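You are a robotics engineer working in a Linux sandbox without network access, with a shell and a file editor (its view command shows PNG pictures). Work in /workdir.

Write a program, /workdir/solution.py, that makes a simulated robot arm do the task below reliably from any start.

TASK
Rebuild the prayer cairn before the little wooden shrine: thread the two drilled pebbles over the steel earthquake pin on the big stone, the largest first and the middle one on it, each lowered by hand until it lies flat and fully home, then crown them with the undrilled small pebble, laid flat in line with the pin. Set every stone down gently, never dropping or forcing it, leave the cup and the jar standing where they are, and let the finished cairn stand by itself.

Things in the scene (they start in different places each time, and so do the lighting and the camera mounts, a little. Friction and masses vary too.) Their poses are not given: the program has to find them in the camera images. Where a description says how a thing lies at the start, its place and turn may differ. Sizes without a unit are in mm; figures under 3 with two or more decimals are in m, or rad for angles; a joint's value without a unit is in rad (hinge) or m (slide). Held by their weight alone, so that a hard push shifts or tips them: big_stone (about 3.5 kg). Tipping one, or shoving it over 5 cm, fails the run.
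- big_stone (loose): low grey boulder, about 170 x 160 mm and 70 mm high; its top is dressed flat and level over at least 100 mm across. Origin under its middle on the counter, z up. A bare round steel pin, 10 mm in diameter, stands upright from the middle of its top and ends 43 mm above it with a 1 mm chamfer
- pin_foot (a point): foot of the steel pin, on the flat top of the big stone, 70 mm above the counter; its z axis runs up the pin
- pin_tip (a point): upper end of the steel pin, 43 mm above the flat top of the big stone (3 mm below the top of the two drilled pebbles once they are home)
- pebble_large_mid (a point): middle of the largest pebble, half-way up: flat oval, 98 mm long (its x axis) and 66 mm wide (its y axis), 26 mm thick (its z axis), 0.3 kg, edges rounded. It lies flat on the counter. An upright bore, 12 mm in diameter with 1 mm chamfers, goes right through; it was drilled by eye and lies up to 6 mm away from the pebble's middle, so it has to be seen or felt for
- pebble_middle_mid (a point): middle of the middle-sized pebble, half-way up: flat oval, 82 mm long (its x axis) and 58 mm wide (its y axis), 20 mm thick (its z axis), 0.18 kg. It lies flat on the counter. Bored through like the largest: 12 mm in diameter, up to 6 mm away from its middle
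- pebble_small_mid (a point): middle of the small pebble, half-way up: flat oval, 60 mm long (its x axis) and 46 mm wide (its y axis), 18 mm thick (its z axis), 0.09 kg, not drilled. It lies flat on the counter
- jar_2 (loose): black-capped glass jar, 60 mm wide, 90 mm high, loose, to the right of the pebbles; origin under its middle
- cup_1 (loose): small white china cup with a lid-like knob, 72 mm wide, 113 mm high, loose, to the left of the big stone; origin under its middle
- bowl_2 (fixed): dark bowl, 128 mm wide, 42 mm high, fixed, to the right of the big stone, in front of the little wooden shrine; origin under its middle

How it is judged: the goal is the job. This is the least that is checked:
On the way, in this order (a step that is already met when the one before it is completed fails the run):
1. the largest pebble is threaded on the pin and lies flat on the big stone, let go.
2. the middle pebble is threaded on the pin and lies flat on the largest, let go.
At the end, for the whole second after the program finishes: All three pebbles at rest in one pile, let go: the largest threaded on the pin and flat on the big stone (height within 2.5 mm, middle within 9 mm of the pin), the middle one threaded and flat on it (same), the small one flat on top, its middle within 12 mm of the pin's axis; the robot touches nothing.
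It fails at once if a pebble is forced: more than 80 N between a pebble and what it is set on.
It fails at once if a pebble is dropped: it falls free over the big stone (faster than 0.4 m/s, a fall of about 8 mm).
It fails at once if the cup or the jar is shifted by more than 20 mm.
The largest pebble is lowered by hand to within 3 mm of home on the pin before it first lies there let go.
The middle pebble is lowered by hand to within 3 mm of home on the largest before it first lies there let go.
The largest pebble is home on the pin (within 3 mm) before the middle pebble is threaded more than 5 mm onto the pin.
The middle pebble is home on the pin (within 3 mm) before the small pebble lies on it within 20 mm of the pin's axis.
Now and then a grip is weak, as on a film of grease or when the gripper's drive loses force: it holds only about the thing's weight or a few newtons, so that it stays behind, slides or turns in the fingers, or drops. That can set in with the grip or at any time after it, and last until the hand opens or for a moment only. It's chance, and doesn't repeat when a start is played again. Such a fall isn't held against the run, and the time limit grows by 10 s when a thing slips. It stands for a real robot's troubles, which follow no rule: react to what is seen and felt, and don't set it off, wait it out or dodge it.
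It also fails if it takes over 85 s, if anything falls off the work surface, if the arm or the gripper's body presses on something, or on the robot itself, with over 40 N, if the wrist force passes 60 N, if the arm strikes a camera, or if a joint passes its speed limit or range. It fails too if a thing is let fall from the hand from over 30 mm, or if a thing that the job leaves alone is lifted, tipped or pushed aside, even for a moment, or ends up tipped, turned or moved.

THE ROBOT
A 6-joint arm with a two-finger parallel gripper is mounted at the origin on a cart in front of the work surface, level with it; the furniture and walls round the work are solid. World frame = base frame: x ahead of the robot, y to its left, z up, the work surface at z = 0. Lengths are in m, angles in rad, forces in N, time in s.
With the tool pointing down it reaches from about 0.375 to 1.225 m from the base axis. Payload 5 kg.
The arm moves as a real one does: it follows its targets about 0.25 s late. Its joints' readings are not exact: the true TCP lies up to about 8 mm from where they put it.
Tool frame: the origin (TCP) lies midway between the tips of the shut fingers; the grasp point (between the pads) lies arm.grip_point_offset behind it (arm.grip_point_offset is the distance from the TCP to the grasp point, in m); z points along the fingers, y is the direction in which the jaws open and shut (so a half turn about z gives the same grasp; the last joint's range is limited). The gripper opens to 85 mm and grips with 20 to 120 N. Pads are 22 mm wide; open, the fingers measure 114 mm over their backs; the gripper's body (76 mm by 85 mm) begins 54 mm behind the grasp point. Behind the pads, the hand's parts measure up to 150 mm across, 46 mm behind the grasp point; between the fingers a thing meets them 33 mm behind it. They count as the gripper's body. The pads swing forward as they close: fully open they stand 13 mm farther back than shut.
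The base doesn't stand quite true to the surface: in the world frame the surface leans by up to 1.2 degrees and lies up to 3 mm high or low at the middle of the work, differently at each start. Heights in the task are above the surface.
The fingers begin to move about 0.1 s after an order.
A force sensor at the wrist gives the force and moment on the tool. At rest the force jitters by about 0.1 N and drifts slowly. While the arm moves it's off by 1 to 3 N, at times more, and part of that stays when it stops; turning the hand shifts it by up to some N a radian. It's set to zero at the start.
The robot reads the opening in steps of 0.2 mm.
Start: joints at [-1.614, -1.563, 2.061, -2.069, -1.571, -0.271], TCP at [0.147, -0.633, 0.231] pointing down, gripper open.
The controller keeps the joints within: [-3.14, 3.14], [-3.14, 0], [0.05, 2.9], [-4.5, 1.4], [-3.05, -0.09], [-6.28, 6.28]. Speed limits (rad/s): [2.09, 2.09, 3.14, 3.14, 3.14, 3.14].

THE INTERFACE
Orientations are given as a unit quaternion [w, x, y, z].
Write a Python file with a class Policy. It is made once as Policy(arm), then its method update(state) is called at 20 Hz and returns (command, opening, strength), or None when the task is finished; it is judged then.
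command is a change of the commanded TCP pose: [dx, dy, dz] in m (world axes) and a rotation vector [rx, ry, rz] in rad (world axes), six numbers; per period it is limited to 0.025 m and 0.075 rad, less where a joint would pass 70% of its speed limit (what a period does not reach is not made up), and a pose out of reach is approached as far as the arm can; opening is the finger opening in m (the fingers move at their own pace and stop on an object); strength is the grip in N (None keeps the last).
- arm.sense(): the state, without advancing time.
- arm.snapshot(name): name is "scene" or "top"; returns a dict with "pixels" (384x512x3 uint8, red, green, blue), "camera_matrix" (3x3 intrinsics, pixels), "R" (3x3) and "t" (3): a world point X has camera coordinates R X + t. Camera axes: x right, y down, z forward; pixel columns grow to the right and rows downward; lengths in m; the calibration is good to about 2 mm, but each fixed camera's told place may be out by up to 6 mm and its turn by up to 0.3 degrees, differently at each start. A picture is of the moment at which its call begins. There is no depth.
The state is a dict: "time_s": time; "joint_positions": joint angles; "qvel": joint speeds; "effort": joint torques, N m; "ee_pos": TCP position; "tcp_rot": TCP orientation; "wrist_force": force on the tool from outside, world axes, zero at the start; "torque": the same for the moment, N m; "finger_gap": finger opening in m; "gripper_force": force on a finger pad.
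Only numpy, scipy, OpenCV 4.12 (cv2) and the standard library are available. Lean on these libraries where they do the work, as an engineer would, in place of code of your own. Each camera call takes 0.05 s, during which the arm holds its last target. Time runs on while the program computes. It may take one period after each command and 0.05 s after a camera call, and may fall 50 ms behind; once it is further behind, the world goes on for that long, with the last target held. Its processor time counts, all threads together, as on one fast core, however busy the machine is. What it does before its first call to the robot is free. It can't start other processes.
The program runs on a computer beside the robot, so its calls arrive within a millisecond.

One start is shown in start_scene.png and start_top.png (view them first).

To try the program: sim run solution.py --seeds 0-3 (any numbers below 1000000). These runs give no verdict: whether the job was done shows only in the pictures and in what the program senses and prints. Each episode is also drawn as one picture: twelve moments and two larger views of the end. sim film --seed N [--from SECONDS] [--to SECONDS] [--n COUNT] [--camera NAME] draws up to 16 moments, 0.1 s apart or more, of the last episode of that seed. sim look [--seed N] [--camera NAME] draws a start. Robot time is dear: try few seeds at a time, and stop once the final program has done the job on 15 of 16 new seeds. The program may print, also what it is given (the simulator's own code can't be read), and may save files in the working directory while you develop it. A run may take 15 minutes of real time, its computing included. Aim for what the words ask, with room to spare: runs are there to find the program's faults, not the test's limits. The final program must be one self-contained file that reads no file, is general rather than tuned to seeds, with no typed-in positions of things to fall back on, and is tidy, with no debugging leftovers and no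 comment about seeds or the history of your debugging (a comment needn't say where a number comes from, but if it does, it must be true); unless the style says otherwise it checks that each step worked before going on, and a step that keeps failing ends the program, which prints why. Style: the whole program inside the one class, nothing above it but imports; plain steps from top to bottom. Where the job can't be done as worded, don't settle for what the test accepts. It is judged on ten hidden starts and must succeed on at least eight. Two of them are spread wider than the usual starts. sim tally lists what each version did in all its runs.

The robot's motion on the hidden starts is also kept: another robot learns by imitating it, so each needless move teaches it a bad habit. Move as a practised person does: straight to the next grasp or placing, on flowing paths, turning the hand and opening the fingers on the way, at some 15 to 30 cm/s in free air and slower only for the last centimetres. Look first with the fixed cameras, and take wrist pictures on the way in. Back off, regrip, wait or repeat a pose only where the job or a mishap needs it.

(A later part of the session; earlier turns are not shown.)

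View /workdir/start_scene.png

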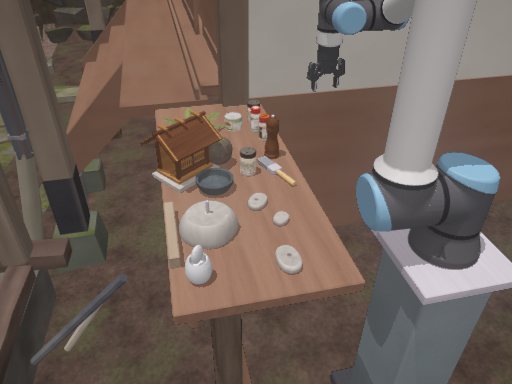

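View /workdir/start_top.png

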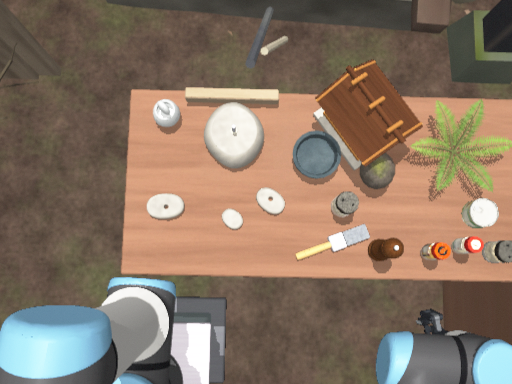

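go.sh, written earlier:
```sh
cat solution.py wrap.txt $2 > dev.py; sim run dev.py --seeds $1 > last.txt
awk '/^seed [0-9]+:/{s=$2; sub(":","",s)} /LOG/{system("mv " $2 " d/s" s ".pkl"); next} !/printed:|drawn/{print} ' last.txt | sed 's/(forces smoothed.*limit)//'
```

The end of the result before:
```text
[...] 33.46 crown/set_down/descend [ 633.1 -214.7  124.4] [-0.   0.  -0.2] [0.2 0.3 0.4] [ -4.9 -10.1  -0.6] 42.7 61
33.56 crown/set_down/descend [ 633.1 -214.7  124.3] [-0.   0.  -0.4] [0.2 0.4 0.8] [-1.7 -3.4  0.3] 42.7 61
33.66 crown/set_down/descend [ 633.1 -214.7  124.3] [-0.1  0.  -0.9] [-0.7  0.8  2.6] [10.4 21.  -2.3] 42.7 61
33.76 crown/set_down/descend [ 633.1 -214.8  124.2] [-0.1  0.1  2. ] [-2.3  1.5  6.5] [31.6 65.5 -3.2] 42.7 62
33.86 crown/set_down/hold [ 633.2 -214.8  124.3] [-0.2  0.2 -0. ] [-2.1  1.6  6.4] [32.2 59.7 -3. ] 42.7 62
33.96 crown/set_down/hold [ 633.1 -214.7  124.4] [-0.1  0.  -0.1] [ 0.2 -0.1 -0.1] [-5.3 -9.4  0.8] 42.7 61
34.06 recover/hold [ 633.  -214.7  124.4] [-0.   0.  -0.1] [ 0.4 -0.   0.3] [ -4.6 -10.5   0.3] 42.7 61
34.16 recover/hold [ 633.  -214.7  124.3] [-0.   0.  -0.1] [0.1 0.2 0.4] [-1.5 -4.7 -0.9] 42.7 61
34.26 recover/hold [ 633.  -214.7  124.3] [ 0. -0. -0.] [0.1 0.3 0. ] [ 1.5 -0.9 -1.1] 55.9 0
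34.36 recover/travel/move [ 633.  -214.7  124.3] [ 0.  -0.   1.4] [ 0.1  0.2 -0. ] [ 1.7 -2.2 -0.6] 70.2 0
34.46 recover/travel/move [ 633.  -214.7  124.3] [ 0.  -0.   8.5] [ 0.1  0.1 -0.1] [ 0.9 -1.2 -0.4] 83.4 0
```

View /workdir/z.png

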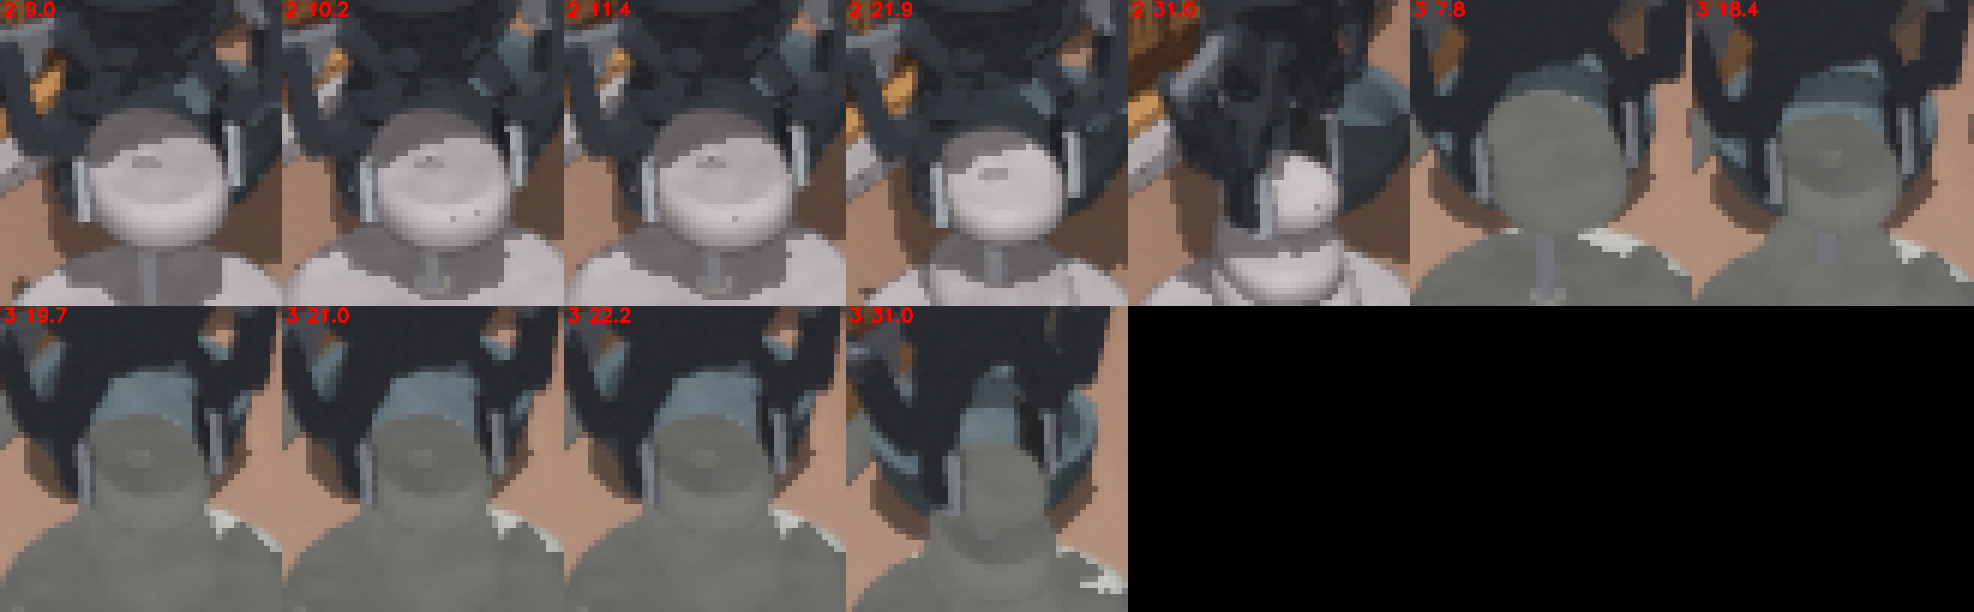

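```bash
cd /workdir; cat > v8.py <<'E'
from per import *
np.set_printoptions(precision=2,suppress=True,linewidth=200)
a=np.linspace(0,2*np.pi,48,endpoint=False); ring=np.c_[np.cos(a),np.sin(a)]
def shape(P,n,m):
    sp=lambda x,e:np.sign(x)*abs(x)**(2/e)
    b=np.linspace(-1.3,1.3,15)[:,None]
    return np.stack([P[0]/2*sp(np.cos(b),m)*sp(np.cos(a),n),P[1]/2*sp(np.cos(b),m)*sp(np.sin(a),n),P[2]/2*sp(np.sin(b),m)+0*a],-1).reshape(-1,3)
for P in PEB:
  for f in sorted(glob.glob('d/g*')):
    d=pickle.load(open(f,'rb'));top,sc=d['top'],d['scene']
    B,m=blobs(top);Bs,ms=blobs(sc)
    o,b=min([(oval(cast(top,b,P[2]/2)),b) for b in B],key=lambda o:abs(o[0][1]-P[0])+abs(o[0][2]-P[1])+(1-o[0][4])+(o[0][0][1]<-.55))
    s,bs=min([(oval(cast(sc,b,P[2]/2)),b) for b in Bs],key=lambda s:np.linalg.norm(s[0][0]-o[0]))
    def res(x):
        X=Rotation.from_rotvec(UP*x[0]).apply(shape(P,x[1],x[2]))
        return np.r_[(project(top,X+np.r_[o[0]+x[3:5]*1e-3,P[2]/2])@ring.T).max(0)+x[7]-(b@ring.T).max(0),(project(sc,X+np.r_[s[0]+x[5:7]*1e-3,P[2]/2])@ring.T).max(0)+x[8]-(bs@ring.T).max(0)]
    r=least_squares(res,[o[3],2.1,3,0,0,0,0,0,0]); print(P[0],'%.1f'%np.degrees(r.x[0]-o[3]),r.x[1:],'%.2f %.2f'%(r.fun[:48].std(),r.fun[48:].std()))
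E
python3 v8.py
```

```text
0.098 0.2 [ 2.23  4.87 -0.14 -0.11  0.28  0.73  0.08 -0.01] 0.11 0.11
0.098 -1.2 [ 2.24  7.11 -0.07 -0.22  0.37  0.72 -0.26 -0.52] 0.13 0.18
0.098 0.3 [ 2.23  5.51 -0.18  0.12  0.25  0.7   0.   -0.35] 0.12 0.15
0.098 -1.3 [ 2.23  5.56 -0.29  0.25  0.16  0.86 -0.12 -0.09] 0.13 0.10
0.098 -0.3 [ 2.19  5.95 -0.28 -0.11  0.21  0.66 -0.01 -0.16] 0.13 0.17
0.098 -0.5 [ 2.22  4.98 -0.12 -0.07  0.24  0.53 -0.31 -0.25] 0.11 0.14
0.098 -0.4 [ 2.21  5.88 -0.09 -0.2   0.24  0.46 -0.22 -0.2 ] 0.11 0.13
0.098 -0.5 [ 2.23  5.88 -0.27  0.08  0.25  0.77 -0.06 -0.33] 0.11 0.12
0.082 0.2 [ 2.27  4.97 -0.14 -0.09  0.11  0.33  0.02 -0.07] 0.10 0.12
0.082 -0.3 [ 2.22  6.01 -0.11  0.07  0.1   0.33 -0.03 -0.24] 0.10 0.11
0.082 -1.0 [ 2.19  3.8  -0.09  0.07  0.18  0.41  0.08 -0.04] 0.10 0.11
0.082 -1.0 [ 2.2   5.47 -0.21 -0.07  0.11  0.45 -0.03 -0.09] 0.09 0.13
0.082 -0.1 [ 2.24  5.57 -0.1  -0.05  0.14  0.4   0.   -0.02] 0.06 0.11
0.082 1.5 [ 2.23  4.86 -0.22 -0.09  0.01  0.39 -0.3  -0.3 ] 0.09 0.10
0.082 -1.2 [ 2.18  7.91 -0.13  0.2   0.02  0.41 -0.21 -0.29] 0.10 0.11
0.082 1.4 [ 2.26  4.29 -0.2  -0.   -0.03  0.47  0.02 -0.04] 0.10 0.10
0.06 0.7 [ 2.25  5.94 -0.07  0.07  0.11  0.38 -0.   -0.17] 0.09 0.09
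0.06 -0.0 [ 2.17  6.72 -0.07 -0.08  0.17  0.34 -0.03 -0.26] 0.13 0.13
0.06 0.2 [ 2.24  5.24 -0.1  -0.06  0.13  0.32 -0.03 -0.18] 0.08 0.12
0.06 -0.4 [ 2.15  4.71 -0.12 -0.09  0.15  0.4  -0.02  0.07] 0.09 0.11
0.06 3.1 [ 2.21  4.92 -0.1  -0.09  0.1   0.4  -0.14 -0.02] 0.13 0.10
0.06 1.8 [ 2.2   4.66 -0.14  0.03 -0.    0.18 -0.28 -0.22] 0.09 0.10
0.06 0.3 [ 2.22  6.39 -0.07 -0.03  0.18  0.35 -0.19 -0.19] 0.09 0.09
0.06 1.5 [ 2.19  5.73 -0.12 -0.11  0.1   0.28 -0.09 -0.17] 0.10 0.10
```

```bash
cd /workdir; python3 - <<'E'
s=open('solution.py').read()
a=s.index("    def find_bore(self"); b=s.index("    def find_cap(self")
s=s[:a]+'''    def find_bore(self, top, guess):
        """The mouth of the bore, near a guess and at its height, or None."""
        centre = np.round(self.project(top, guess))
        spot, surround = (self.stencil(top, [self.circle(guess, r)], centre, 5, 5) for r in (0.0058, 0.012))
        shift, score = self.match(self.patch(top.pixels[..., 2], centre, 9, 5), -1.0 * spot, surround, 5)
        return self.cast(top, self.project(top, guess) + shift, guess[2]) if score > 0.7 else None

    def fit_outline(self, view, pebble, mid, yaw, reach):
        """Slides the pebble's outline onto the picture's edges: the pixel of its middle, and their contrast."""
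        around, upward = np.meshgrid(np.linspace(0, 2 * np.pi, 48), np.linspace(-1.3, 1.3, 15))
        x, y = (np.sign(c) * abs(c) ** 0.9 * np.cos(upward) ** 0.38 for c in (np.cos(around), np.sin(around)))
        z = np.sign(upward) * abs(np.sin(upward)) ** 0.38
        surface = np.c_[x.ravel(), y.ravel(), z.ravel()] * [pebble.length, pebble.width, pebble.thickness] / 2
        surface = self.project(view, mid + self.heading(yaw).apply(surface))
        normals = self.circle(0, 1, 64)[:, :2]
        outline = surface[np.argmax(surface @ normals.T, axis=0)]

        steps = np.arange(-reach, reach + 0.1, 0.2)
        shifts = np.stack(np.meshgrid(steps, steps), axis=-1).reshape(-1, 1, 2)
        colour = view.pixels.astype(np.float32)
        inside, outside = (
            cv2.remap(colour, (outline + side * normals + shifts).astype(np.float32), None, cv2.INTER_LINEAR)
            for side in (-0.7, 0.7)
        )
        # Edges count where the hue changes, much more than where only the light does.
        change = np.log(inside + 10) - np.log(outside + 10)
        contrast = np.hypot(change.mean(axis=2), 3 * (change[..., 0] - change[..., 2]))
        scores = np.tanh(contrast / 0.6).mean(axis=1)
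        return self.project(view, mid) + shifts[np.argmax(scores), 0], scores.max()

'''+s[b:]
s=s.replace("mouth = self.find_bore(top, oval.mid + pebble.thickness / 2 * self.UP, 3)","mouth = self.find_bore(top, oval.mid + pebble.thickness / 2 * self.UP)")
s=s.replace("def circle(self, centre, radius):\n        angles = np.linspace(0, 2 * np.pi, 32,","def circle(self, centre, radius, count=32):\n        angles = np.linspace(0, 2 * np.pi, count,")
open('solution.py','w').write(s)
E
cat > off.py <<'E'
import sys,cv2,numpy as np,time
from types import SimpleNamespace as NS
from scipy.spatial.transform import Rotation
from ld import load
from solution import Policy
np.set_printoptions(precision=1,suppress=True,linewidth=200)
class Arm:
    def __init__(s,P): s.P=P; s.st=P[0][2]; s.c={n:c for _,n,_,c in P[:2]}
    def sense(s): return s.st
    def snapshot(s,n): return s.c[n]
def start(s):
    L,P=load(f'd/{s}.pkl'); a=Arm(P); p=Policy(a); return L,P,a,p,p.survey()
def yaw(st): return np.arctan2(*Rotation.from_quat(st['tcp_rot'],scalar_first=True).as_matrix()[1::-1,0])
def draw(p,v,pb,mid,yw,px,txt):
    from v8s import shape
    X=p.project(v,mid+p.heading(yw).apply(shape((pb.length,pb.width,pb.thickness),2.22,5.3))); X+=px-p.project(v,mid)
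    c=np.round(px); im=cv2.resize(cv2.getRectSubPix(v.pixels,(47,47),c)[...,::-1],None,fx=6,fy=6,interpolation=0)
    for q in cv2.convexHull((((X-c)+23.5)*6).astype(np.int32))[:,0]: cv2.circle(im,tuple(map(int,q)),1,(0,255,0),-1)
    cv2.putText(im,txt,(3,15),0,.5,(0,0,255),2); return im
def sheet(ims):
    ims+=[ims[0]*0]*(-len(ims)%7)
    cv2.imwrite('z.png',np.vstack([np.hstack(ims[i:i+7]) for i in range(0,len(ims),7)]))
E
(echo "import numpy as np"; sed -n '3,7p' v8.py) > v8s.py
cat > v9.py <<'E'
from off import *
ims=[]
for s,T in (('s2',(17,27)),('s3',(14,27)),('e1',(99,99))):
    L,P,a,p,pbs=start(s); v=p.picture('scene')
    for pb in pbs:
        t=time.time(); px,sc=p.fit_outline(v,pb,pb.mid,pb.yaw,3); print(s,'init',(p.cast(v,px,pb.mid[2])-pb.mid)*1e3,'%.2f'%sc,'%.3f'%(time.time()-t))
    for tag,n,st,c in P:
        if n=='scene' and ('bore' in tag or 'crown' in tag or tag in('hover','off','ontip','aligned','home')):
            a.st=st; a.c['scene']=c; v=p.picture('scene'); pb=pbs[np.searchsorted(T,st['time_s'])]
            off={'s2':[.002,0,-.006],'s3':[-.003,-.003,-.001],'e1':[-.004,0,-.002]}[s]
            mid=st['ee_pos']+off+[0,0,pb.thickness/2+p.setback(pb.width)-.0055]
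            px,sc=p.fit_outline(v,pb,mid,yaw(st),4); print(s,tag,'%.1f'%st['time_s'],(p.cast(v,px,mid[2])-mid)*1e3,'%.2f'%sc)
            ims.append(draw(p,v,pb,mid,yaw(st),px,'%s %.1f'%(s,st['time_s'])))
sheet(ims)
E
python3 v9.py
```

View /workdir/z.png

```text
s2 init [2.2 0.6 0. ] 0.88 0.006
s2 init [ 0. -0.  0.] 0.89 0.005
s2 init [ 0.5 -0.1  0. ] 0.89 0.005
s2 thread/sight_bore 9.0 [-3.  -1.2  0. ] 0.54
s2 thread/sight_bore 10.2 [-8.3 -2.9  0. ] 0.46
s2 thread/sight_bore 11.4 [-8.3 -2.9 -0. ] 0.45
s2 thread/sight_bore 21.9 [-1.4 -5.5  0. ] 0.59
s2 crown/sight_hand 31.0 [-0.  -3.8  0. ] 0.57
s3 init [0.9 1.  0. ] 0.87 0.009
s3 init [ 0.9  0.8 -0. ] 0.87 0.007
s3 init [0. 0. 0.] 0.87 0.007
s3 thread/sight_bore 7.8 [-1.5  1.4  0. ] 0.62
s3 thread/sight_bore 18.4 [-0.5  0.1  0. ] 0.56
s3 thread/sight_bore 19.7 [ 0.4 -1.1 -0. ] 0.47
s3 thread/sight_bore 21.0 [ 0. -0. -0.] 0.47
s3 thread/sight_bore 22.2 [ 0.6 -0.1  0. ] 0.47
s3 crown/sight_hand 31.0 [-3.7  1.9 -0. ] 0.54
e1 init [-0.6  0.1  0. ] 0.85 0.010
e1 init [-0.9  1.1  0. ] 0.84 0.008
e1 init [1.6 0.8 0. ] 0.85 0.008
e1 hover 15.2 [-1.   4.1  0. ] 0.68
e1 off 16.2 [-1.2  3.2 -0. ] 0.69
e1 ontip 18.8 [-1.2  3.2  0. ] 0.68
e1 aligned 20.0 [-1.2  3.1  0. ] 0.68
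e1 home 28.6 [-1.6  4.1 -0. ] 0.60
```

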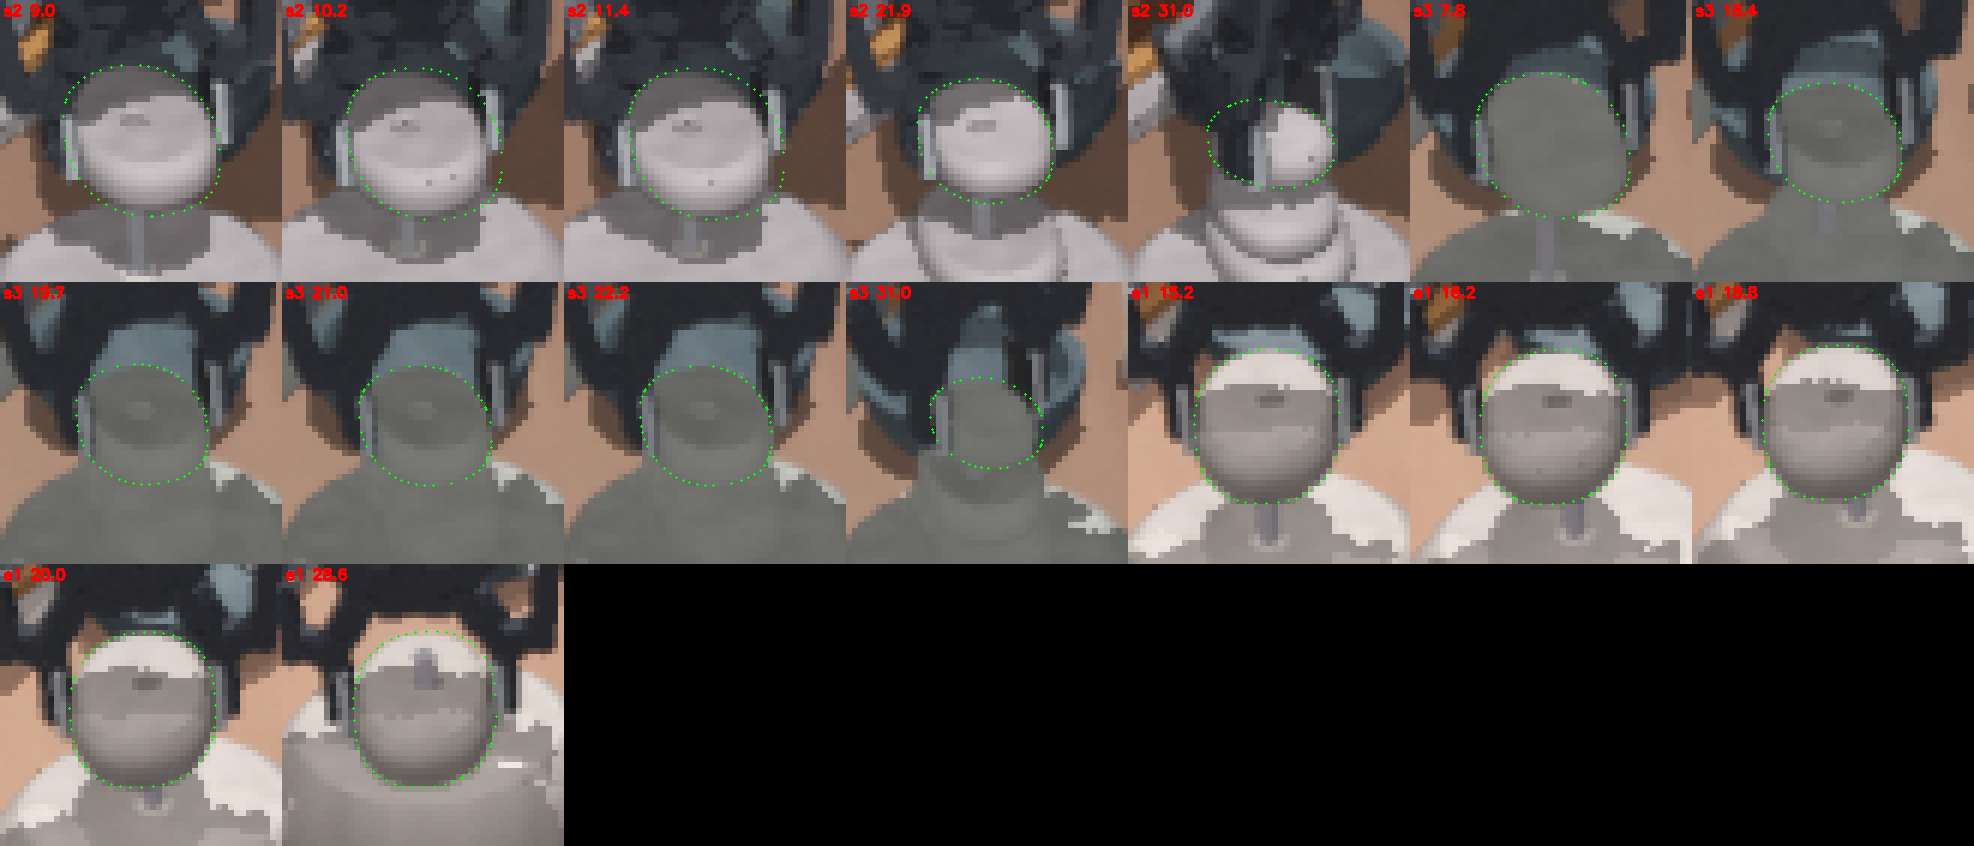

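```bash
cd /workdir; python3 - <<'E'
s=open('solution.py').read()
def cut(a,b,new):
    global s
    i=s.index(a); j=s.index(b,i) if b else len(s); s=s[:i]+new+s[j:]
def rep(a,b):
    global s
    assert a in s,a
    s=s.replace(a,b)
rep("    BORE_DIP = 0.002  # seen from the side, a bore's dark patch lies this far below its mouth\n","")
rep("GRIP, EASY_GRIP = 60.0, 20.0","GRIP = 50.0")
rep("self.opening, self.strength = 0.085, self.GRIP","self.opening = 0.085")
rep("self.opening, self.strength = 0.0, self.GRIP","self.opening = 0.0")
rep("self.opening, self.strength\n","self.opening, self.GRIP\n")
rep("        self.scene_shift = np.zeros(3)\n","        self.sag = 0.0015  # how much lower a held pebble hangs than it seems to\n        self.scene_shift = np.zeros(3)\n")
cut("        top_mask, top_outlines =","        # Move the scene",'''        mask, outlines = self.stone_outlines(top)
        tip_height = self.STONE_HEIGHT + self.PIN_LENGTH
        tip_top = self.find_pin(top, np.r_[self.find_big_stone(top, mask), tip_height], 7)
        tip_scene = self.find_pin(scene, self.cast(top, tip_top, tip_height), 10)
        disagreement = self.cast(scene, tip_scene, tip_height) - self.cast(top, tip_top, tip_height)

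        pebbles, sightings = [], [(tip_top, tip_scene, tip_height)]
        for name, length, width, thickness, drilled in self.PEBBLES:
            pebble = SimpleNamespace(name=name, length=length, width=width, thickness=thickness, drilled=drilled)
            if not self.find_pebble(pebble, top, outlines, 0.0):
                raise self.GiveUp(f"the {name} pebble is not to be seen")
            pebbles.append(pebble)
            pixel, contrast = self.fit_outline(scene, pebble, pebble.mid + disagreement, pebble.yaw, 5)
            if contrast > 0.6:
                sightings.append((self.project(top, pebble.mid), pixel, thickness / 2))

''')
rep("self.find_pebble(pebble, top, top_outlines, self.counter(pebble.mid))","self.find_pebble(pebble, top, outlines, self.counter(pebble.mid))")
rep("self.pin_tip_from_side = self.cast(scene, tip_scene, self.pin_tip[2])","self.side_error = self.cast(scene, tip_scene, self.pin_tip[2]) - self.pin_tip")
rep("touching + 0.006, 0.05","touching + 0.008, 0.05")
rep("touching - 0.008, 0.006","touching - 0.012, 0.006")
cut("        grasped = self.aim[:3]","    def let_go",'''        grasped = self.aim[:3] + self.offset
        along = self.heading(yaw).inv().apply(pebble.mid - grasped)[0]
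        pebble.bore = self.heading(yaw - pebble.yaw).apply(pebble.bore)
        pebble.hold = pebble.bore + [along, 0, floor - grasped[2] - self.sag]
        pebble.grasp_pose = self.aim.copy()

    def carry(self, pebble):
        """Brings the pebble over the pin, a drilled one end-on to the scene camera."""
        yaw = self.nearest_yaw(self.facing) if pebble.drilled else self.aim[3]
        over = self.pose_for(pebble, self.pin_tip, yaw)
        yield from self.travel(np.r_[over[:2], self.TRAVEL_HEIGHT], yaw)

    def thread(self, pebble, seat):
        """Lines the bore up with the pin and lowers the pebble until it is home."""
        yield from self.move(self.pose_for(pebble, self.pin_tip + 0.022 * self.UP), 0.04)
        yield from self.settle(0.012)
        scene = yield from self.sight_hand()
        self.sight_pebble(pebble, scene)
        on_tip = self.pose_for(pebble, self.pin_tip)
        yield from self.move(on_tip + 0.005 * self.UP, 0.05)

        self.tare()
        for probe in ((0, 0), (0, 0.0035), (0, -0.0035), (0.0035, 0), (-0.0035, 0), None):
            if not (yield from self.descend(on_tip[2] - 0.006, self.FEEL, 7.0, comply=True)):
                break
            if probe is None:
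                raise self.Mishap("its bore did not find the pin")
            # Resting on the tip gives the pebble's true height, and with it the depth in the picture.
            pebble.hold[2] = self.pin_tip[2] - self.offset[2] - self.contact_height
            self.sight_pebble(pebble, scene)
            on_tip = self.pose_for(pebble, self.pin_tip)
            yield from self.move(self.aim[:3] + 0.002 * self.UP, 0.03)
            yield from self.move(on_tip + np.r_[probe, 0.002], 0.03)
            yield from self.hold(0.2)

        home = on_tip[2] - (self.pin_tip[2] - seat)
        yield from self.descend(home + 0.007, self.SLOW, 7.0, comply=True)
        yield from self.set_down(home)

    def crown(self, pebble, seat):
        """Lays the small pebble on top, in line with the pin."""
        spot = np.r_[self.pin_tip[:2], seat]
        yield from self.move(self.pose_for(pebble, spot + 0.018 * self.UP), 0.06)
        yield from self.settle(0.012)
        yield from self.sight_hand()
        home = self.pose_for(pebble, spot)
        yield from self.move(home + 0.006 * self.UP, 0.04)
        self.tare()
        yield from self.set_down(home[2])

    def set_down(self, home):
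        """Lowers the pebble until it is borne at its proper height."""
        for speed, limit in ((self.FEEL, 7.0), (0.004, 14.0), (0.004, 22.0)):
            if not (yield from self.descend(home - 0.007, speed, limit, comply=True)):
                raise self.Mishap("it met nothing where it should have come to rest")
            if self.contact_height < home + 0.003:
                return
        raise self.Mishap("it stuck before it was home")

''')
cut("    def pebble_from_side","    def find_big_stone","")
rep("def fit_outline(self, view, pebble, mid, yaw, reach):","def fit_outline(self, view, pebble, mid, yaw, reach, held=False):")
rep('''64)[:, :2]
''','''64)[:, :2]
        if held:  # the fingers hide both sides
            normals = normals[abs(normals[:, 1]) > 0.45]
''')
cut("        change = np.log","        return self.project(view, mid) + shifts",'''        change = inside - outside
        contrast = np.hypot(change.mean(axis=2) / 80, (change[..., 0] - change[..., 2]) / 35)
        scores = np.tanh(contrast).mean(axis=1)
''')
cut("    def triangulate","    def circle",'''    def triangulate(self, top, top_pixel, scene, scene_pixel, moved=0.0):
        """The point on the top camera's ray that best agrees with the scene camera, having moved in between."""
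        def misfit(height):
            return self.project(scene, self.cast(top, top_pixel, height[0]) + moved) - scene_pixel

        return self.cast(top, top_pixel, least_squares(misfit, [0.1]).x[0])

''')
cut("    def sight_hand",None,'''    def sight_hand(self):
        """Updates the offset between cameras and readings as the hand moves on. Returns the scene view."""
        top = self.picture("top")
        top_pixel, top_point = self.find_cap(top)
        yield from self.step(self.aim)
        scene = self.picture("scene")
        scene_pixel, scene_point = self.find_cap(scene)
        if top_pixel is not None and scene_pixel is not None:
            self.offset = self.triangulate(top, top_pixel, scene, scene_pixel, scene_point - top_point) - top_point
        return scene

    def sight_pebble(self, pebble, scene):
        """Corrects where the pebble lies in the hand from a scene view, taking its height as known."""
        yaw = self.yaw_of(scene.state)
        guess = scene.state["ee_pos"] + self.offset + self.heading(yaw).apply(pebble.hold - pebble.bore)
        guess += pebble.thickness / 2 * self.UP + self.side_error
        pixel, contrast = self.fit_outline(scene, pebble, guess, yaw, 4, held=True)
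        self.last_contrast = contrast
        if contrast > 0.3:
            pebble.hold += self.heading(-yaw).apply(self.cast(scene, pixel, guess[2]) - guess)
''')
rep("np.arctan2(*self.target_rot.as_matrix()[1::-1, 0])","self.yaw_of(self.state)")
rep("    def heading(",'''    def yaw_of(self, state):
        x_axis = Rotation.from_quat(state["tcp_rot"], scalar_first=True).as_matrix()[:, 0]
        return np.arctan2(x_axis[1], x_axis[0])

    def heading(''')
open('solution.py','w').write(s)
s=open('wrap.txt').read()
rep("(s.pin_tip_from_side - s.pin_tip)","s.side_error")
rep("def sight_bore(s, p):","def sight_pebble(s, p, v):"); rep("super().sight_bore(p)","super().sight_pebble(p, v)")
rep("'hold z %.1f' % (p.hold[2] * 1e3))","'hold z %.1f c %.2f' % (p.hold[2] * 1e3, s.last_contrast))")
s+='''    def fit_outline(s, v, p, mid, yaw, reach, **k):
        r = super().fit_outline(v, p, mid, yaw, reach, **k); pickle.dump(('FIT', (p.length, p.width, p.thickness), (mid, yaw, r, k, s.state['time_s']), vars(v)), s._f); return r
'''
open('wrap.txt','w').write(s)
E
cat > v10.py <<'E'
from off import *
import glob,pickle
for f in sorted(glob.glob('d/g*')):
    d=pickle.load(open(f,'rb')); a=Arm([(0,n,d['state'],d[n]) for n in('top','scene')]); p=Policy(a); t=time.time()
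    fo=p.fit_outline; R=[]
    def g(*x,**k): r=fo(*x,**k); R.append(round(float(r[1]),2)); return r
    p.fit_outline=g
    pb=p.survey(); print(f,p.scene_shift*1e3,p.plane*1e3,p.pin_tip*1e3,'%.1f'%((p.pin_tip[2]-p.counter(p.pin_tip))*1e3),R,[x.bore[:2]*1e3 for x in pb[:2]],'%.2f'%(time.time()-t))
E
python3 v10.py
cat > v11.py <<'E'
from off import *
ims=[]; p=Policy.__new__(Policy)
for s in sys.argv[1:]:
    L,P=load(f'd/s{s}.pkl'); last=None
    for tag,dim,x,v in P:
        if tag=='FIT' and x[4]>1 and v['state']['time_s']!=last:
            last=v['state']['time_s']
            ims.append(draw(p,NS(**v),NS(length=dim[0],width=dim[1],thickness=dim[2]),x[0],x[1],x[2][0],'%s %.1f c%.2f'%(s,x[4],x[2][1])))
sheet(ims)
E
```

```text
d/g0_879.pkl [-12.6  -2.1   0. ] [-1.4 11.1  2.9] [ 646.3 -219.2  112.5] 112.9 [0.73, 0.75, 0.76] [array([-2.9,  2.6]), array([-2.8,  3. ])] 0.17
d/g1_880.pkl [10.7  1.4  0. ] [-13.3   8.1   7.7] [ 634.8 -151.7  110.9] 112.8 [0.74, 0.77, 0.78] [array([-3.4,  3.8]), array([ 2.6, -3.5])] 0.12
d/g2_882.pkl [-2.8 16.6  0. ] [ 3.7 30.6  5.5] [ 636.8 -215.2  114.1] 112.8 [0.76, 0.77, 0.79] [array([ 3.6, -2.9]), array([ 3.3, -3. ])] 0.10
d/g3_883.pkl [4.2 7.9 0. ] [ 24.3   6.8 -10.4] [ 625.7 -225.6  116.6] 113.3 [0.77, 0.78, 0.77] [array([ 2.8, -2.7]), array([ 2.9, -3.1])] 0.10
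d/g4_921.pkl [ 3.3 -2.5  0. ] [-10.9   1.7   5.7] [ 641.4 -212.6  111.3] 112.9 [0.74, 0.78, 0.78] [array([ 2.5, -3.3]), array([ 2.1, -3.1])] 0.10
d/g5_918.pkl [ 6.7 -3.5  0. ] [ 0.8 14.3  2.5] [ 644.  -172.8  113.6] 113.0 [0.81, 0.8, 0.84] [array([-3.9,  3.5]), array([-3. ,  2.7])] 0.12
d/g6_915.pkl [  3.3 -11.5   0. ] [-16.8  -7.    6.2] [ 644.5 -195.8  109.7] 113.0 [0.75, 0.79, 0.79] [array([-3.1,  3. ]), array([-2.9,  3. ])] 0.10
d/g7_924.pkl [-7.   3.5  0. ] [16.1 17.5 -5.2] [ 642.1 -164.   115.4] 113.2 [0.78, 0.8, 0.8] [array([ 2.6, -2.4]), array([-2.9,  3. ])] 0.11
```

```bash
cd /workdir; bash go.sh 0-3; python3 v11.py 0 1 2 3
```

View /workdir/z.png

```text
seed 0: ran (32.95 s, 0.05 s of it while the program computed)
  peaks : {'wrist_N': 43.18, 'joint_speed': 0.53}
    0.0 shift [-12.8  -2.    0. ] plane [-1.6 11.2  3. ] pin [ 646.3 -219.2  112.4] [-0.1  0.1  0. ]
    6.0 picked largest off [ 2.1 -0.3 -3.3] herr 3.5 gap 64.2 hold [-2.9  2.6 -2.8]
    8.2   bore [-2.   1.6  0. ] off [ 2.8 -2.2 -5.1] hold z -2.8 c 0.40
    12.8   home err -0.5 complied [0. 0.]
    16.6 picked middle off [ 2.7 -1.2 -3.3] herr 3.5 gap 55.9 hold [ 2.8 -3.1 -4.8]
    18.6   bore [-2.2 -5.4  0. ] off [ 3.  -2.2 -5.3] hold z -4.8 c 0.33
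    22.5   home err -1.0 complied [ 0.1 -1.4]
    26.4 picked small off [ 1.8 -0.1 -4.1] herr 3.5 gap 43.1 hold [ 0.   0.  -7.1]
    30.5   home err 0.4 complied [-5.4 -7.6]
    The cairn is built.
seed 1: stopped at 31.22 s: the arm or the gripper's body pressed on something with over 40 N (gripper body on jar_2_c1) (31.22 s)
  peaks : {'wrist_N': 30.89, 'joint_speed': 0.44}
    0.0 shift [10.7  1.4  0. ] plane [-13.3   8.1   7.7] pin [ 634.8 -151.7  110.9] [-1.4  0.9  0. ]
    7.6 picked largest off [-4.6  4.2 -4.7] herr -2.3 gap 64.2 hold [ 3.4 -3.8  3. ]
    9.9   bore [-2.1  7.1 -0. ] off [-5.3  3.7 -6.1] hold z 3.0 c 0.65
    14.6   home err 0.3 complied [1.4 0.1]
    18.4 picked middle off [-5.4  5.  -7.1] herr -2.3 gap 55.9 hold [ 2.6 -3.5  1. ]
    20.6   bore [-3.5 -1.2 -0. ] off [-5.3  3.7 -6. ] hold z 1.0 c 0.59
    The middle pebble: it stuck before it was home
seed 2: ran (32.75 s, 0.05 s of it while the program computed)
  peaks : {'wrist_N': 25.41, 'joint_speed': 0.37}
    0.0 shift [-2.8 16.6  0. ] plane [ 3.7 30.6  5.5] pin [ 636.8 -215.2  114.1] [-2.1  1.5  0. ]
    6.7 picked largest off [ 2.1  0.1 -7.9] herr -3.6 gap 64.2 hold [-3.6  2.9  4.3]
    9.2   bore [-3.7 -2.   0. ] off [ 3.9 -0.7 -5.9] hold z 4.3 c 0.42
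    13.7   home err 1.4 complied [0.  0.4]
    17.6 picked middle off [ 3.8 -1.  -8.1] herr -3.6 gap 55.9 hold [-3.3  3.   2.3]
    19.8   bore [-5.5 -6.5  0. ] off [ 3.8 -0.8 -5.6] hold z 2.3 c 0.42
    23.2   home err 1.9 complied [-0.5 -0.1]
    26.8 picked small off [ 3.8 -0.2 -4.1] herr -3.6 gap 43.1 hold [ 0.  0. -0.]
    30.3   home err 2.0 complied [-2.1 -3.9]
    The cairn is built.
seed 3: ran (31.8 s, 0.05 s of it while the program computed)
  peaks : {'wrist_N': 21.24, 'joint_speed': 0.5}
    0.0 shift [4.3 7.9 0. ] plane [ 24.4   6.3 -10.5] pin [ 625.6 -225.6  116.6] [-1.1  0.8  0. ]
    5.5 picked largest off [-1.1 -3.2 -0. ] herr 3.1 gap 64.2 hold [-2.9  2.7 -2.4]
    7.8   bore [-2.8 -3.4  0. ] off [-2.2 -4.7 -0.3] hold z -2.4 c 0.48
    12.4   home err 0.4 complied [-0.3 -0.5]
    16.2 picked middle off [-1.6 -4.  -0.2] herr 3.1 gap 55.9 hold [-2.9  3.1 -4.4]
    18.4   bore [-3.6 -4.2  0. ] off [-2.2 -4.8 -0.3] hold z -4.4 c 0.37
    22.1   home err -0.2 complied [-0.  0.]
    25.6 picked small off [-2.  -4.7 -0.2] herr 3.1 gap 43.1 hold [ 0.   0.  -6.7]
    29.4   home err -0.3 complied [-0.2 -1.6]
    The cairn is built.
4 run
```

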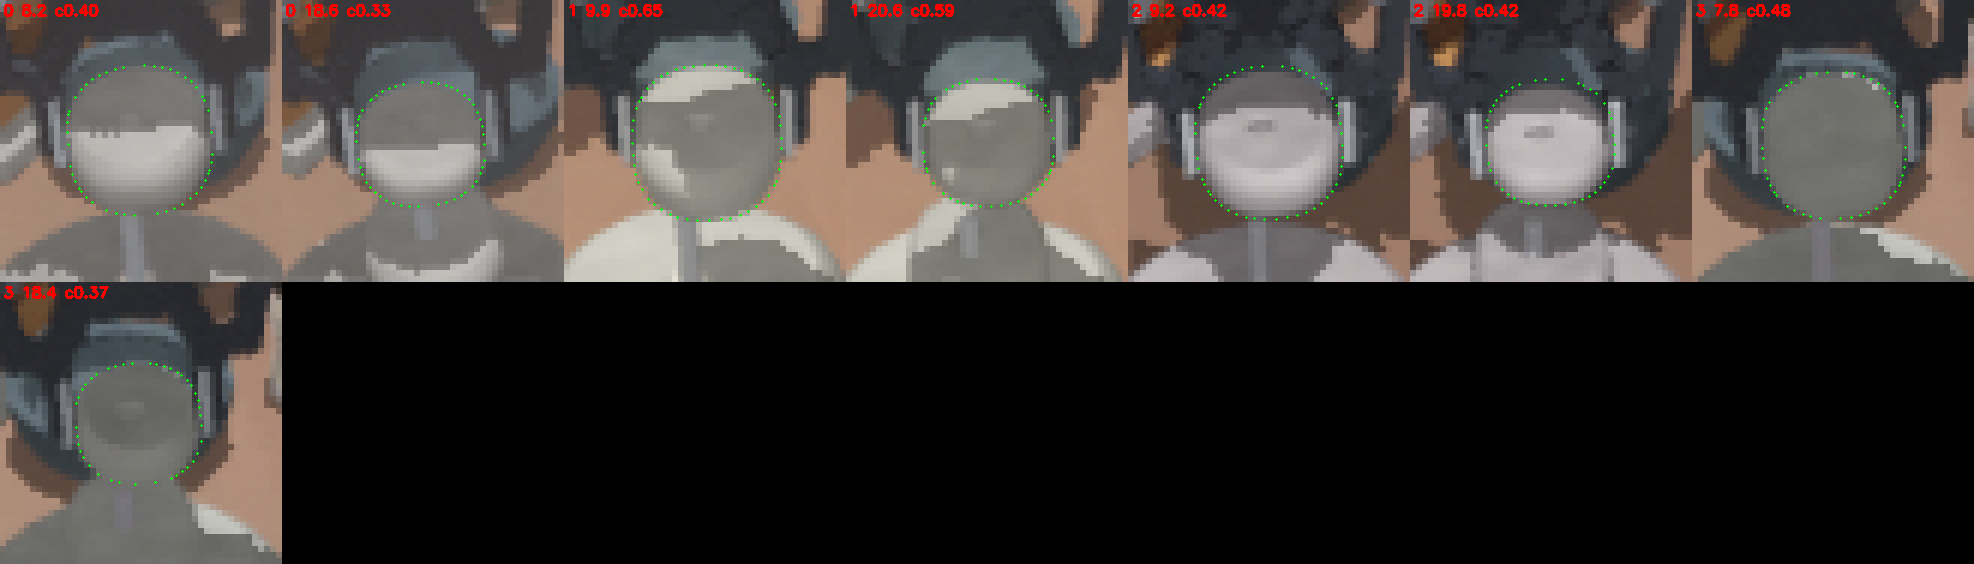

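```bash
cd /workdir; python3 v7.py 1 20.6 26 3; cat > pk.py <<'E'
import sys,numpy as np,itertools
from ld import load
for s in sys.argv[1:]:
    L,P=load(f'd/s{s}.pkl'); o=[]
    for k,g in itertools.groupby(L,lambda l:l['tag'].split('/')[0]):
        g=list(g); m=max(g,key=lambda l:np.linalg.norm(l['wrist_force'])); f=np.linalg.norm(m['wrist_force'])
        if f>8: o.append('%s@%.1f:%.0f'%(m['tag'],m['time_s'],f))
    print(s,*o)
E
python3 pk.py 0 1 2 3; python3 v7.py 0 4.4 6.2 2
```

```bash
cd /workdir; sim film --seed 1 --from 20 --to 27 --n 8; ls -t pics | head -3
```

```text
20.65 thread/move [ 634.9 -159.6  141.2] [ 1.7  1.1 -3.4] [-2.1  4.4 -2.1] [ 6.9 -2.5  5.6] 55.7 53
20.80 thread/move [ 635.9 -158.9  139.3] [ 1.5  0.9 -6. ] [-2.3  4.2 -1.8] [ 4.5 -0.6  6.7] 55.7 53
20.95 thread/move [ 636.7 -158.4  136.5] [  2.    1.4 -10. ] [-2.3  4.4 -2. ] [ 4.2 -1.   7. ] 55.7 53
21.10 thread/descend [ 637.6 -157.7  131.6] [  1.9   1.3 -10. ] [-2.   4.4 -2. ] [ 3.8 -0.9  7.4] 55.7 53
21.25 thread/descend [ 638.5 -156.9  126.1] [ 1.2  0.7 -6.5] [-2.2  4.6 -2.5] [ 3.9 -0.4  5.5] 55.7 53
21.40 thread/descend [ 639.1 -156.4  122.1] [ 0.6  0.2 -3.5] [-2.3  4.6 -2. ] [ 5.4 -1.5  6.1] 55.7 53
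21.55 thread/descend [ 639.4 -156.2  119.9] [ 0.3 -0.  -2.3] [-2.1  5.  -1.8] [ 5.3 -1.3  6. ] 55.7 53
21.70 thread/descend [ 639.5 -156.2  118.5] [ 0.2 -0.1 -2. ] [-2.2  4.6 -1.7] [ 4.9 -0.3  6.9] 55.7 53
21.85 thread/descend [ 639.5 -156.2  117.4] [ 0.2 -0.1 -1.9] [-2.   4.8 -1.7] [ 4.5 -0.6  6.2] 55.7 53
22.00 thread/descend [ 639.5 -156.2  116.3] [ 0.1 -0.1 -1.8] [-2.3  4.6 -2.1] [ 4.9 -0.6  5.6] 55.7 53
22.15 thread/descend [ 639.5 -156.2  115.2] [ 0.1 -0.1 -1.8] [-2.2  4.7 -2. ] [ 5.5 -0.8  6.5] 55.7 53
22.30 thread/descend [ 639.7 -156.2  114.3] [ 0.  -0.  -1.9] [-1.3  4.6 -1.3] [  3.8 -21.8   6. ] 56.1 44
22.45 thread/descend [ 639.8 -156.3  113.4] [-0.1  0.  -2.1] [-0.6  4.3  0.7] [ -4.5 -44.    7.6] 57.0 19
22.60 thread/descend [ 639.8 -156.3  112.3] [-0.1  0.  -2.1] [ 0.   4.7 -0.8] [ -3.  -67.1   6.9] 55.4 56
22.75 thread/descend [ 639.8 -156.3  111.2] [-0.1  0.  -3.2] [ 0.5  4.4 -1. ] [ -5.6 -72.3   5.7] 55.4 56
22.90 thread/set_down/descend [ 639.9 -156.3  109.8] [-0.1  0.1 -3.9] [ 1.1  4.5 -0.6] [ -7.8 -83.6   6.7] 55.4 56
23.05 thread/set_down/descend [ 640.  -156.3  107.9] [-0.1  0.1 -3.2] [ 1.1  4.6 -0.8] [ -9.2 -97.6   7. ] 55.4 56
23.20 thread/set_down/descend [ 640.2 -156.3  106.2] [-0.   0.1 -2.5] [ 1.6  4.5 -0.6] [  -9.7 -102.2    6.5] 55.4 56
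23.35 thread/set_down/descend [ 640.3 -156.3  104.9] [-0.   0.1 -2.3] [ 1.1  4.1 -0.5] [-10.2 -98.1   6.8] 55.4 56
23.50 thread/set_down/descend [ 640.4 -156.3  103.7] [ 0.   0.1 -2.2] [ 0.9  4.3 -0.8] [ -8.9 -89.5   7.8] 55.4 56
23.65 thread/set_down/descend [ 640.6 -156.4  103.2] [-0.2  0.2  2. ] [-6.6  6.9 12.8] [ 67.5 167.5   1.6] 55.4 57
23.80 thread/set_down/descend [ 640.5 -156.3  103.7] [-0.1  0.1 -0.6] [ 0.3  4.2 -2.2] [-11.9 -62.8   6.4] 55.4 55
23.95 thread/set_down/descend [ 640.5 -156.3  103.5] [-0.1  0.1 -0.8] [-0.7  4.8  0.6] [ -1.5 -28.3   6.4] 55.4 56
24.10 thread/set_down/descend [ 640.6 -156.3  103.3] [-0.1  0.1 -1.2] [-4.3  5.5  7.3] [34.8 83.4  4.3] 55.4 56
24.25 thread/set_down/descend [ 640.7 -156.4  103.1] [-0.5  0.2 -1.6] [-8.   7.5 16.1] [ 86.2 221.1  -0.4] 55.4 57
24.40 thread/set_down/descend [ 640.8 -156.5  103. ] [-0.7  0.3  0.1] [-12.6   9.7  26.2] [149.3 379.7  -4.9] 55.4 58
24.55 recover/hold [ 640.6 -156.4  103.3] [-0.5  0.3 -0.3] [-1.9  5.   6.4] [ 9.5 21.6  6. ] 55.4 56
24.70 recover/hold [ 640.1 -156.2  103. ] [-0.1  0.   0. ] [-2.   4.9  0.1] [ 4.5 -0.1  7. ] 75.2 0
24.85 recover/travel/move [ 640.  -156.2  103.1] [-0.  -0.   9.4] [-1.8  4.7  0.1] [ 4.2 -0.6  6.7] 84.9 0
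25.00 recover/travel/move [ 639.9 -156.1  106.2] [-1.   1.7 28.1] [-1.7  4.5 -0.7] [ 5.  -2.   6.9] 84.9 0
25.15 recover/travel/move [ 639.7 -155.6  118.5] [-10.8  16.9  30. ] [-1.4  4.5 -0.2] [-1.9 -4.6  6.8] 84.9 0
25.30 recover/travel/move [ 635.8 -149.2  135. ] [-25.8  40.1  15. ] [-1.3  3.9  0.6] [-7.2 -8.1  7.1] 84.9 0
25.45 recover/travel/move [ 624.4 -130.9  145.1] [-34.4  53.1   4.9] [-1.8  3.6  0.2] [-4.3 -6.1  6.4] 84.9 0
25.60 recover/travel/move [ 607.5 -103.9  148.8] [-37.4  57.5   1.2] [-2.   4.2  0.1] [ 1.7 -2.2  6.2] 84.9 0
25.75 recover/travel/move [588.5 -73.8 150. ] [-38.4  58.7   0. ] [-1.8  4.7 -0.7] [ 3.6 -1.5  5.2] 84.9 0
25.90 recover/travel/move [568.8 -42.8 150.3] [-38.7  59.   -0.3] [-1.4  5.2 -0.3] [ 5.7 -1.4  6.9] 84.9 0
0 pick/move@5.0:42 carry/travel/move@6.0:13 thread/set_down/descend@12.8:9 pick/hold@16.4:21 carry/travel/move@16.6:19 thread/set_down/descend@22.4:21 let_go/hold@22.5:17 pick/hold@26.4:27 carry/travel/move@26.5:21 crown/set_down/descend@30.4:16 let_go/hold@30.5:13
1 pick/move@6.6:33 carry/travel/move@7.6:11 thread/set_down/descend@14.5:18 let_go/hold@14.6:16 pick/hold@18.2:25 carry/travel/move@18.4:22 thread/set_down/descend@24.4:31 recover/hold@24.4:26 pick/settle@31.2:27
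2 pick/move@5.7:28 carry/travel/move@6.7:12 thread/set_down/descend@13.6:20 let_go/hold@13.7:18 pick/hold@17.4:17 carry/travel/move@17.6:16 pick/hold@26.7:23 carry/travel/move@26.9:18 crown/set_down/descend@30.2:14 let_go/hold@30.3:11
3 pick/move@4.5:20 carry/travel/move@5.5:8 pick/hold@16.1:24 carry/travel/move@16.2:22 thread/set_down/descend@22.1:16 let_go/hold@22.1:16 pick/hold@25.6:24 carry/travel/move@25.7:18 crown/set_down/descend@29.3:17 let_go/hold@29.4:14
4.40 pick/descend [ 421.7 -187.4   -1.6] [ 0.  -0.  -1.9] [ 2.7 -4.  -0.4] [-12.9 -10.3   2.2] 81.0 0
4.50 pick/descend [ 421.7 -187.4   -2.3] [-0.  -0.  -1.8] [ 3.2 -4.1 -0.2] [-12.5 -12.5   3.2] 81.0 0
4.60 pick/descend [ 421.7 -187.4   -2.9] [-0.   0.  -1.8] [ 3.1 -4.  -0.2] [-12.  -11.5   2.7] 81.0 0
4.70 pick/descend [ 421.7 -187.4   -3.5] [-0.   0.  -1.7] [ 2.8 -4.  -0.1] [-12.5 -10.4   2.9] 81.0 0
4.80 pick/descend [ 421.7 -187.4   -4.2] [-0.   0.  -1.7] [ 2.8 -4.   0.4] [-6.9 -8.3  2.2] 81.0 0
4.90 pick/descend [ 421.8 -187.5   -4.5] [-0.1  0.1  0.2] [-10.5   5.6  40.5] [367.2 403.7   9.6] 81.0 20
5.00 pick/move [ 421.8 -187.5   -4.4] [-0.1  0.1  1.1] [-2.9 -0.4 15.9] [158.7 172.   20.4] 81.0 8
5.10 pick/move [ 421.7 -187.5   -4.2] [-0.   0.   3.6] [ 1.8 -3.5  2.2] [15.1 19.5  6.1] 81.0 1
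5.20 pick/settle [ 421.7 -187.4   -3.5] [ 0.  -0.   6.1] [ 2.7 -4.4 -0.5] [-13.1 -11.1   2.7] 81.0 0
5.30 pick/settle [ 421.7 -187.4   -1.9] [ 0.  -0.   6.4] [ 3.2 -4.  -0.6] [-11.7 -11.5   2.8] 81.0 0
5.40 pick/settle [ 421.7 -187.4    0.3] [ 0.  -0.   4.5] [ 2.8 -3.7 -0.6] [-12.6 -12.1   2.8] 81.0 0
5.50 pick/settle [ 421.7 -187.4    2.4] [-0.   0.   2.4] [ 2.8 -4.2 -0.3] [-10.8 -12.    2.1] 81.0 0
5.60 pick/hold [ 421.7 -187.5    3.7] [-0.   0.   1.2] [ 2.8 -4.2 -0.2] [-12.2 -10.8   2.8] 81.0 0
5.70 pick/hold [ 421.7 -187.4    4.3] [-0.   0.   0.5] [ 2.9 -4.1 -0.4] [-12.9 -11.3   2.7] 81.0 0
5.80 pick/hold [ 421.8 -187.6    4.7] [-0.1  0.1  0.2] [ 4.5 -5.2  1. ] [-31.2 -32.3   3.3] 68.4 0
5.90 pick/hold [ 422.1 -187.8    5.2] [-0.4  0.4 -0.3] [ 0.5 -1.7 15.1] [77.6 75.   4.3] 64.2 51
6.00 carry/travel/move [ 422.1 -187.8    5.2] [-0.4  0.4  4.5] [ 2.1 -2.7 11.6] [44.3 35.1  4.6] 64.2 52
6.10 carry/travel/move [ 421.9 -187.6    5.5] [-0.2  0.2 15.5] [ 3.1 -3.5 -4.2] [ -9.6 -10.3   2.9] 64.0 56
6.20 carry/travel/move [ 421.4 -187.2    8.1] [ 0.2 -0.2 30.6] [ 3.1 -4.  -4.2] [-12.1 -12.2   3.1] 64.0 56
```

```text
picture: /workdir/pics/part_0_1.png
part_0_1.png
film_18_3.png
film_18_2.png
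```

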